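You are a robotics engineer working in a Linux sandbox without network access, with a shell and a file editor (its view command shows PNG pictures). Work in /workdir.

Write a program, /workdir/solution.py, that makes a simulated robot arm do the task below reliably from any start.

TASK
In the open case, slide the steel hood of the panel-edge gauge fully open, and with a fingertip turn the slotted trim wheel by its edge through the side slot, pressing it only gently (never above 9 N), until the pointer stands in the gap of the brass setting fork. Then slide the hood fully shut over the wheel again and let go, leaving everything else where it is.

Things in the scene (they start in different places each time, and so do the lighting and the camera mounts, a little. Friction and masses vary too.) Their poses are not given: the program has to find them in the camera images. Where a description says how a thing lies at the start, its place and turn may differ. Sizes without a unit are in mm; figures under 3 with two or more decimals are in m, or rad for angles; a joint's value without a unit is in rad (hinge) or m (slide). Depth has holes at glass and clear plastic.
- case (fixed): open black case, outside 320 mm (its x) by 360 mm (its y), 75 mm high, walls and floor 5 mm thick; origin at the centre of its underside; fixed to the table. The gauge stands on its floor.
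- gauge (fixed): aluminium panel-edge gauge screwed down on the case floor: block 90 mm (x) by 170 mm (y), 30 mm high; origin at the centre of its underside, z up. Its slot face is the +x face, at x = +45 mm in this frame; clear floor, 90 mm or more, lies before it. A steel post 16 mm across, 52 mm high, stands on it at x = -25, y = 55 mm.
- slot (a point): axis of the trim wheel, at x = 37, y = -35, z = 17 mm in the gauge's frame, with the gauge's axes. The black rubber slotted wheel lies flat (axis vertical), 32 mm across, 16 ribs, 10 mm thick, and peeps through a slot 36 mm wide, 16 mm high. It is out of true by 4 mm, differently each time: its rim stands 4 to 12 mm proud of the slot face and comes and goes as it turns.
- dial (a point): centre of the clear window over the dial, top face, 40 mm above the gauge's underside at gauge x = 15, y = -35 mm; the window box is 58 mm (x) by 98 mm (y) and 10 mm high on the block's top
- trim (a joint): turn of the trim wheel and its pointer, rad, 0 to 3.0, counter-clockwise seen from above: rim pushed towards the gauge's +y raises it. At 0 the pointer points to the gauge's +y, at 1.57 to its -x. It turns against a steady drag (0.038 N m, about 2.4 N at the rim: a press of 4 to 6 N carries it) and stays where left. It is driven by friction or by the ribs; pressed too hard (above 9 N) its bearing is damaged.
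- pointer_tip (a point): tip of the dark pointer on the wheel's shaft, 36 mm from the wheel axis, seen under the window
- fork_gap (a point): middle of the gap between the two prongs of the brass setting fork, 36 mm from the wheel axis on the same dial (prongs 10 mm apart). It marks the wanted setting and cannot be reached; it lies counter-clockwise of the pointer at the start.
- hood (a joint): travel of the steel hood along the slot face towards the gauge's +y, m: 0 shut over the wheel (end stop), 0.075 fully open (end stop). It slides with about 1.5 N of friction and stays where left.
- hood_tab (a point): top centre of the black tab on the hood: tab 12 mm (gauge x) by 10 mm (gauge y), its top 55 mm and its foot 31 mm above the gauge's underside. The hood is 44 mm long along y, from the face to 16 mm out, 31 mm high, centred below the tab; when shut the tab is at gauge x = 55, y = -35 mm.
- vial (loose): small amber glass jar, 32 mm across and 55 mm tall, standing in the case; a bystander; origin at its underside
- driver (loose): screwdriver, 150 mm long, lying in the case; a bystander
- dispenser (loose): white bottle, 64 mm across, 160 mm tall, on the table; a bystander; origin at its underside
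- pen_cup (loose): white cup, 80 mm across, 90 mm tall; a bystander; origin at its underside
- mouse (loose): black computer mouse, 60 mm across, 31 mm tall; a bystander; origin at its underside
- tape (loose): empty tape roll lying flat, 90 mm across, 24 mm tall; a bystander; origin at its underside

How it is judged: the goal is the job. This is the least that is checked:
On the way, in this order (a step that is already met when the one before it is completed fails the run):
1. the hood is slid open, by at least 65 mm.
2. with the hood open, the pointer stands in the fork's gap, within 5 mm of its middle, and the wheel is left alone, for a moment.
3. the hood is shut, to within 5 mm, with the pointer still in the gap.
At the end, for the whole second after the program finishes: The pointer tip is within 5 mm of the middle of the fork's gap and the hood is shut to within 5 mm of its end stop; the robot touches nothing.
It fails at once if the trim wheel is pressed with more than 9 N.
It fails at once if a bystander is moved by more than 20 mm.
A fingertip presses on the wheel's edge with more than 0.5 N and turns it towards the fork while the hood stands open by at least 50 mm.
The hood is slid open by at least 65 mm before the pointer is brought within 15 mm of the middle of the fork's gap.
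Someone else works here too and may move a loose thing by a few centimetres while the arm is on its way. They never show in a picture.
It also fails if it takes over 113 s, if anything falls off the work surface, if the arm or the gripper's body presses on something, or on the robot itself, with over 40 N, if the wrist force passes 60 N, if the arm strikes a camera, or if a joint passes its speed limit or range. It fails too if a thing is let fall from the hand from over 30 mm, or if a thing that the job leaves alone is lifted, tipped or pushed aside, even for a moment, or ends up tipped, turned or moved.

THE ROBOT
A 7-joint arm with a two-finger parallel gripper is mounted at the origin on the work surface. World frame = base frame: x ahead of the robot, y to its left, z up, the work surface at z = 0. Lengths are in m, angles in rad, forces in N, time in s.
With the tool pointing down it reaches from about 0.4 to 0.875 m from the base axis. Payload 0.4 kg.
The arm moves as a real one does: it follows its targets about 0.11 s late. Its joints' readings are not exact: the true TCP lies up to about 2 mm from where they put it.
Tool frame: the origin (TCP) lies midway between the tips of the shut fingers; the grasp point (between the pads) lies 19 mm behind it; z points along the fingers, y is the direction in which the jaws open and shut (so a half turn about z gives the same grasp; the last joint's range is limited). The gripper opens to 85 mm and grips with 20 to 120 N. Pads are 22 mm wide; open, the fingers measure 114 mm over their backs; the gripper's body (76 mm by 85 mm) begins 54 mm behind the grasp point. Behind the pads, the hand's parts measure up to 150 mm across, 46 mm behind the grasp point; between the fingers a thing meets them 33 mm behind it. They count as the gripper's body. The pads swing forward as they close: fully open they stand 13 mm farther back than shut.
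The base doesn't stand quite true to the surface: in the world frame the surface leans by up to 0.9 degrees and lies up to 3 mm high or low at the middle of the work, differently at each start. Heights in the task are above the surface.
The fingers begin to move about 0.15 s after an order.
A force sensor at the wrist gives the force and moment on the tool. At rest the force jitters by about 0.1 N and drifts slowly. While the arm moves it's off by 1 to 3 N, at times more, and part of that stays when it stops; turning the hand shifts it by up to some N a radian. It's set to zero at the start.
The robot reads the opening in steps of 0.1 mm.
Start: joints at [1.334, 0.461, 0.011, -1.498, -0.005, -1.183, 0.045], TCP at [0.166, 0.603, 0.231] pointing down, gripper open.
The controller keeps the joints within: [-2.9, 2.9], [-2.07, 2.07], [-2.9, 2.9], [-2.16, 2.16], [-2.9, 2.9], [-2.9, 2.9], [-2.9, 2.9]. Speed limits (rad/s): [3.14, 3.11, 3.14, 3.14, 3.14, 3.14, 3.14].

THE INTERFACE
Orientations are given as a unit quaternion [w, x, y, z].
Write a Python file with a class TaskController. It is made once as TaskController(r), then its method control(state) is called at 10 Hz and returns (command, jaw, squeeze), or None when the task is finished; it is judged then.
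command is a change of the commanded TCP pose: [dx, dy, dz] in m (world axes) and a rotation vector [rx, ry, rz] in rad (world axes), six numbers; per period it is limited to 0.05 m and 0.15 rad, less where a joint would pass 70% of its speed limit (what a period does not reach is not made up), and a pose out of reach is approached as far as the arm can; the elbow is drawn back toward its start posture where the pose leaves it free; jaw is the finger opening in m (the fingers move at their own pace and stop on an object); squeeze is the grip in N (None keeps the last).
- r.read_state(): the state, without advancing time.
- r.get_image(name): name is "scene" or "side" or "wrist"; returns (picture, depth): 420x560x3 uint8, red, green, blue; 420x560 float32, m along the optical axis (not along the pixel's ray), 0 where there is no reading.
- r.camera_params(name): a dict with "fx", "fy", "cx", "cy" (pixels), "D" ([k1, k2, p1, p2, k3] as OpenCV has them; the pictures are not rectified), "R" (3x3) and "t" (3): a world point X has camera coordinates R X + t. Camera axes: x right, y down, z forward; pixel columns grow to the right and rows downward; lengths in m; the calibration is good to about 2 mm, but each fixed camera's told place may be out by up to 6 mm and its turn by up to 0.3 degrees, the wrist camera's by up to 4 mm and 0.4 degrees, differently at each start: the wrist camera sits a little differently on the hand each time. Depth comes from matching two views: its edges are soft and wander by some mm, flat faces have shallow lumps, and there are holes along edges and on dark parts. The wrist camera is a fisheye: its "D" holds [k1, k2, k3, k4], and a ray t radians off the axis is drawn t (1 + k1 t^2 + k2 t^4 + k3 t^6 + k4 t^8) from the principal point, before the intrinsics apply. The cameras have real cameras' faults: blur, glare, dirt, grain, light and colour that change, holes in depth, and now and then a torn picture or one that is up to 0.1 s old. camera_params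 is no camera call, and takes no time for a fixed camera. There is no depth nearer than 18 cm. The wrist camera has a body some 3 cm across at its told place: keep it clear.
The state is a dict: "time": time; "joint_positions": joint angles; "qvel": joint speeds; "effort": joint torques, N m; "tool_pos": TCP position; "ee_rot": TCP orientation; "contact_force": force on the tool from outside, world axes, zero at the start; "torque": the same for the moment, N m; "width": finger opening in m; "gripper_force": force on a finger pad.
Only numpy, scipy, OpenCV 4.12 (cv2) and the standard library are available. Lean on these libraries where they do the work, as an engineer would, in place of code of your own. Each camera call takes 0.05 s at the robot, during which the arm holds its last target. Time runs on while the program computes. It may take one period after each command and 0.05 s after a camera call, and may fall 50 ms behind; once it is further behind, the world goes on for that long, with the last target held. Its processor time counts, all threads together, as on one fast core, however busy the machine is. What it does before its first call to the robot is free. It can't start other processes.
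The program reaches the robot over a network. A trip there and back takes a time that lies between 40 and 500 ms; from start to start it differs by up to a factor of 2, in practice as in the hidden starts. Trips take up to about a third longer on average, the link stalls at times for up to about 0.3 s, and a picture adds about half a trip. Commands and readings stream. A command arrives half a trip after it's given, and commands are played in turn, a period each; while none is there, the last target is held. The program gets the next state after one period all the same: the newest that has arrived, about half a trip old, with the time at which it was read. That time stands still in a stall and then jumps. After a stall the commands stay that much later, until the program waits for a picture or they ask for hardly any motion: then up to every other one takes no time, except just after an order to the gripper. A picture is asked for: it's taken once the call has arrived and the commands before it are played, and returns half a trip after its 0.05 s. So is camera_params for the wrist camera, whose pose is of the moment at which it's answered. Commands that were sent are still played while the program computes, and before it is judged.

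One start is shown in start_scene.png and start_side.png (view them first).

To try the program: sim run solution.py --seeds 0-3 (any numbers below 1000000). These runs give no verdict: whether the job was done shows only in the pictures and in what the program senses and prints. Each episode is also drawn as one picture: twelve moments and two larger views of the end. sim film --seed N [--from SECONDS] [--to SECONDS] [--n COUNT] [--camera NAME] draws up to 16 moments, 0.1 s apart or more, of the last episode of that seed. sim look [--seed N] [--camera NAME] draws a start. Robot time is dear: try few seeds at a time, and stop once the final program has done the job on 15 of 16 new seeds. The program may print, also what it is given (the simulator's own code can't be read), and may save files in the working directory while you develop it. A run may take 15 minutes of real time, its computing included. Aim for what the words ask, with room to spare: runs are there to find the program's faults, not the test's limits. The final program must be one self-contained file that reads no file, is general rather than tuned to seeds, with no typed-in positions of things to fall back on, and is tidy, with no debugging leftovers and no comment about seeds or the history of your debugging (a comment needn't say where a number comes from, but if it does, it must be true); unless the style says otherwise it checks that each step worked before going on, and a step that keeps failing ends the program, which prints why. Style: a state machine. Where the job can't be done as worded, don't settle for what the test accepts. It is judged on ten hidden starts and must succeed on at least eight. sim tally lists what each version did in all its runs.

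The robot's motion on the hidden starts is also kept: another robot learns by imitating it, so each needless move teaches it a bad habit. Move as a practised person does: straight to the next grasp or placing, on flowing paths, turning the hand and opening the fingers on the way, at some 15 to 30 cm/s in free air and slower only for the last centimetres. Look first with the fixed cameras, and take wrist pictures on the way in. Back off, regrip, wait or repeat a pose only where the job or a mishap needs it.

View /workdir/start_scene.png

View /workdir/start_side.png

```bash
cd /workdir; ls -la; sim --help; sim run --help; sim look --help; sim film --help; nproc; python3 -c "import scipy,cv2,numpy;print(scipy.__version__,cv2.__version__,numpy.__version__)"; python3 -c "import matplotlib"
```

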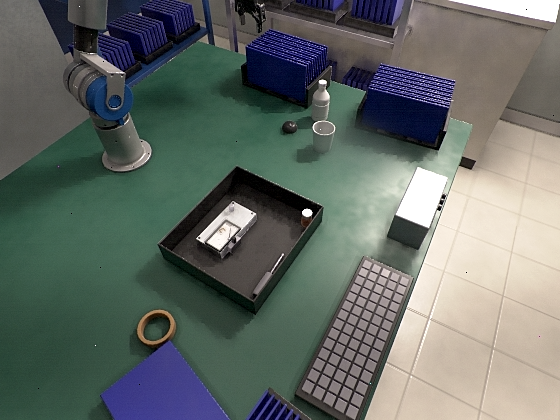

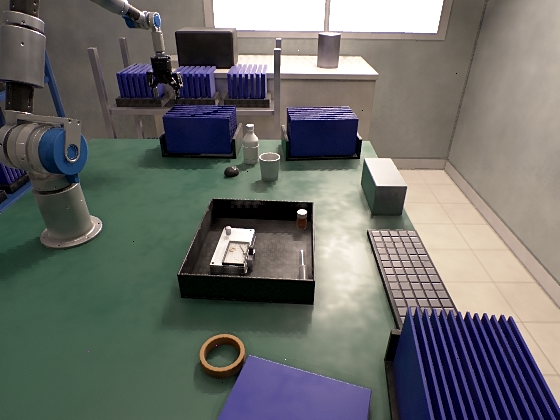

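```text
total 692
drwxr-xr-x  3 agent agent   4096 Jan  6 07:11 .
drwxr-xr-x 23 root  root    4096 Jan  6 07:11 ..
drwxr-xr-x  2 agent agent   4096 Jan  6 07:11 pics
-rw-r--r--  1 agent agent 372040 Jan  1  1970 start_scene.png
-rw-r--r--  1 agent agent 320101 Jan  1  1970 start_side.png
usage: sim [-h] {run,look,film,tally} ...

positional arguments:
  {run,look,film,tally}

options:
  -h, --help            show this help message and exit
usage: sim run [-h] [--seeds SEEDS] [--film] program

positional arguments:
  program

options:
  -h, --help     show this help message and exit
  --seeds SEEDS
  --film
usage: sim look [-h] [--seed SEED] [--camera CAMERA]

options:
  -h, --help       show this help message and exit
  --seed SEED
  --camera CAMERA
usage: sim film [-h] [--seed SEED] [--from START] [--to STOP] [--n N]
                [--camera CAMERA]

options:
  -h, --help       show this help message and exit
  --seed SEED
  --from START
  --to STOP
  --n N
  --camera CAMERA
4
1.16.1 4.12.0 2.3.5
Traceback (most recent call last):
  File "<string>", line 1, in <module>
    import matplotlib
ModuleNotFoundError: No module named 'matplotlib'
```

```bash
cd /workdir; for s in 0 1 2 3 4 5; do sim look --seed $s; done; sim look --seed 0 --camera wrist; ls pics
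```

```text
picture: /workdir/pics/look_1.png
picture: /workdir/pics/look_2.png
picture: /workdir/pics/look_3.png
picture: /workdir/pics/look_4.png
picture: /workdir/pics/look_5.png
picture: /workdir/pics/look_6.png
picture: /workdir/pics/look_7.png
look_1.png
look_2.png
look_3.png
look_4.png
look_5.png
look_6.png
look_7.png
```

```bash
cd /workdir; python3 -c "
import cv2,numpy as np
ims=[cv2.imread(f'pics/look_{i}.png') for i in range(1,8)]
print([i.shape for i in ims])
cv2.imwrite('m.png',np.vstack([np.hstack(ims[0:3]),np.hstack(ims[3:6])]))"
```

View /workdir/m.png

View /workdir/pics/look_7.png

```text
[(420, 560, 3), (420, 560, 3), (420, 560, 3), (420, 560, 3), (420, 560, 3), (420, 560, 3), (420, 560, 3)]
```

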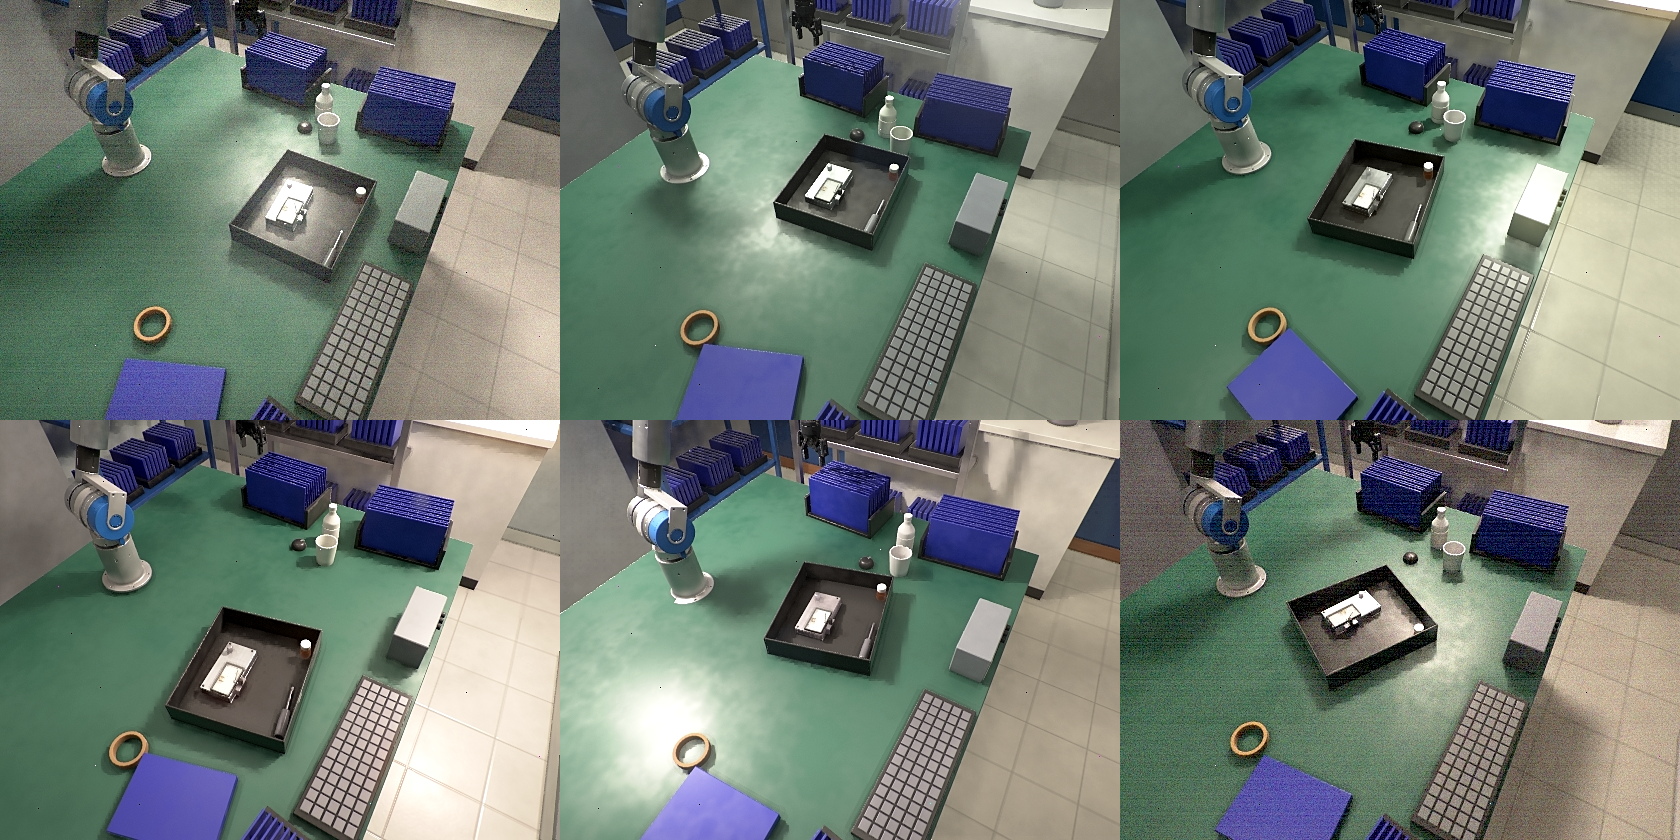

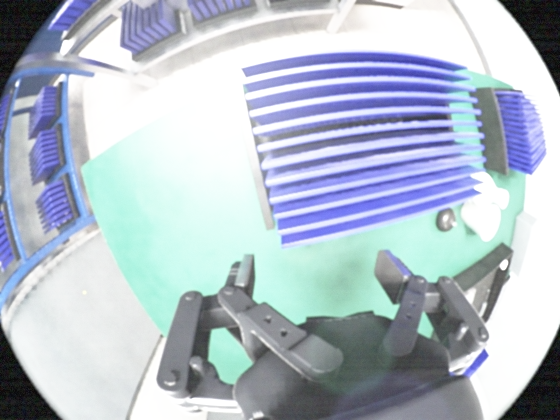

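```bash
cd /workdir; mkdir -p d; cat > grab.py <<'E'
import numpy as np, pickle, os, glob
class TaskController:
    def __init__(s,r):
        s.r=r
    def control(s,st):
        r=s.r; out={'st':st}
        for n in ['scene','side','wrist']:
            t=r.read_state()['time']
            out[n]=(r.get_image(n),r.camera_params(n))
            print(n,t,r.read_state()['time'])
        k=len(glob.glob('/workdir/d/g*.pkl'))
        pickle.dump(out,open('/workdir/d/g%02d_%d.pkl'%(k,os.getpid()),'wb'))
        if k==0: print(st,[out[n][1] for n in ['scene','side','wrist']])
        return None
E
time sim run grab.py --seeds 0-7; ls d
```

```text
seed 0: ran (2.49 s)
  peaks (forces smoothed over 0.04 s; joint_speed as a share of its limit): {'wrist_N': 0.02, 'joint_speed': 0.0}
  printed:
    scene 0.0 0.2417
    side 0.2417 0.5667
    wrist 0.5667 1.1
seed 1: ran (2.49 s)
  peaks (forces smoothed over 0.04 s; joint_speed as a share of its limit): {'wrist_N': 0.03, 'joint_speed': 0.0}
  printed:
    scene 0.0 0.2417
    side 0.2417 0.575
    wrist 0.575 1.1
seed 2: ran (2.73 s)
  peaks (forces smoothed over 0.04 s; joint_speed as a share of its limit): {'wrist_N': 0.02, 'joint_speed': 0.0}
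  printed:
    scene 0.0 0.275
    side 0.275 0.6833
    wrist 0.6833 1.3083
seed 3: ran (2.34 s)
  peaks (forces smoothed over 0.04 s; joint_speed as a share of its limit): {'wrist_N': 0.02, 'joint_speed': 0.0}
  printed:
    scene 0.0 0.2167
    side 0.2167 0.5
    wrist 0.5 0.95
    {'time': 0.0, 'joint_positions': array([ 1.33419169,  0.46118661,  0.0115689 , -1.49912875, -0.00540222,
           -1.18279208,  0.0450052 ]), 'qvel': array([ 2.94518904e-04,  1.27076704e-03, -4.00757679e-04, -9.79188022e-04,
           -8.04963344e-05, -1.34944199e-03,  8.08027581e-05]), 'effort': array([ 3.97293547e-01, -2.70824051e+01, -8.88851093e-01,  1.03762025e+01,
           -4.00130405e-01, -1.35820328e-02,  9.15314459e-03]), 'tool_pos': array([0.16582385, 0.6021627 , 0.23053118]), 'ee_rot': array([ 4.17295869e-04,  7.95481923e-01,  6.05976860e-01, -6.17355098e-04]), 'contact_force': array([0., 0., 0.]), 'torque': array([-0.00312518, -0.00434457, -0.0066436 ]), 'gripper_force': 0.0, 'width': 0.085376} [{'fx': 377.475, 'fy': 377.06666666666666, 'cx': 287.94083333333333, 'cy': 210.02499999999998, 'D': array([-5.457e-02,  6.415e-02,  2.800e-04, -1.000e-05, -2.073e-02]), 'R': array([[ 0.87523477,  0.48355909,  0.01160609],
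           [ 0.38235364, -0.67695964, -0.62891283],
           [-0.29625966,  0.55488401, -0.77738919]]), 't': array([-0.57664522, -0.19930796,  1.3425355 ])}, {'fx': 378.0991666666667, 'fy': 377.6208333333334, 'cx': 283.57166666666666, 'cy': 209.75083333333333, 'D': array([-0.0562 ,  0.06441,  0.0006 ,  0.00081, -0.02084]), 'R': array([[ 0.99964959, -0.01196055,  0.02361446],
           [ 0.01394462, -0.5203325 , -0.85384989],
           [ 0.02249989,  0.85387999, -0.51998338]]), 't': array([-0.63562704,  0.06330382,  1.11615123])}, {'fx': 223.5, 'fy': 224.25, 'cx': 279.5, 'cy': 209.5, 'D': array([-0.0314, -0.0143,  0.    ,  0.    ]), 'R': array([[ 9.64125432e-01, -2.65446480e-01, -5.64050910e-04],
           [-2.52931963e-01, -9.19312201e-01,  3.01480512e-01],
           [-8.05454796e-02, -2.90522362e-01, -9.53472172e-01]]), 't': array([0.02387065, 0.55619408, 0.56710286])}]
seed 4: ran (2.33 s)
  peaks (forces smoothed over 0.04 s; joint_speed as a share of its limit): {'wrist_N': 0.06, 'joint_speed': 0.0}
  printed:
    scene 0.0 0.2167
    side 0.2167 0.4917
    wrist 0.4917 0.95
seed 5: ran (2.26 s)
  peaks (forces smoothed over 0.04 s; joint_speed as a share of its limit): {'wrist_N': 0.04, 'joint_speed': 0.0}
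  printed:
    scene 0.0 0.1917
    side 0.1917 0.4667
    wrist 0.4667 0.8833
seed 6: ran (2.19 s)
  peaks (forces smoothed over 0.04 s; joint_speed as a share of its limit): {'wrist_N': 0.02, 'joint_speed': 0.0}
  printed:
    scene 0.0 0.1833
    side 0.1833 0.4333
    wrist 0.4333 0.825
seed 7: ran (2.4 s)
  peaks (forces smoothed over 0.04 s; joint_speed as a share of its limit): {'wrist_N': 0.07, 'joint_speed': 0.0}
  printed:
    scene 0.0 0.225
    side 0.225 0.525
    wrist 0.525 1.0167
8 run
g00_1310.pkl
g01_1308.pkl
g01_1311.pkl
g03_1307.pkl
g04_1919.pkl
g05_1922.pkl
g06_1925.pkl
g07_1928.pkl

real	0m36.534s
user	0m0.084s
sys	0m0.013s
```

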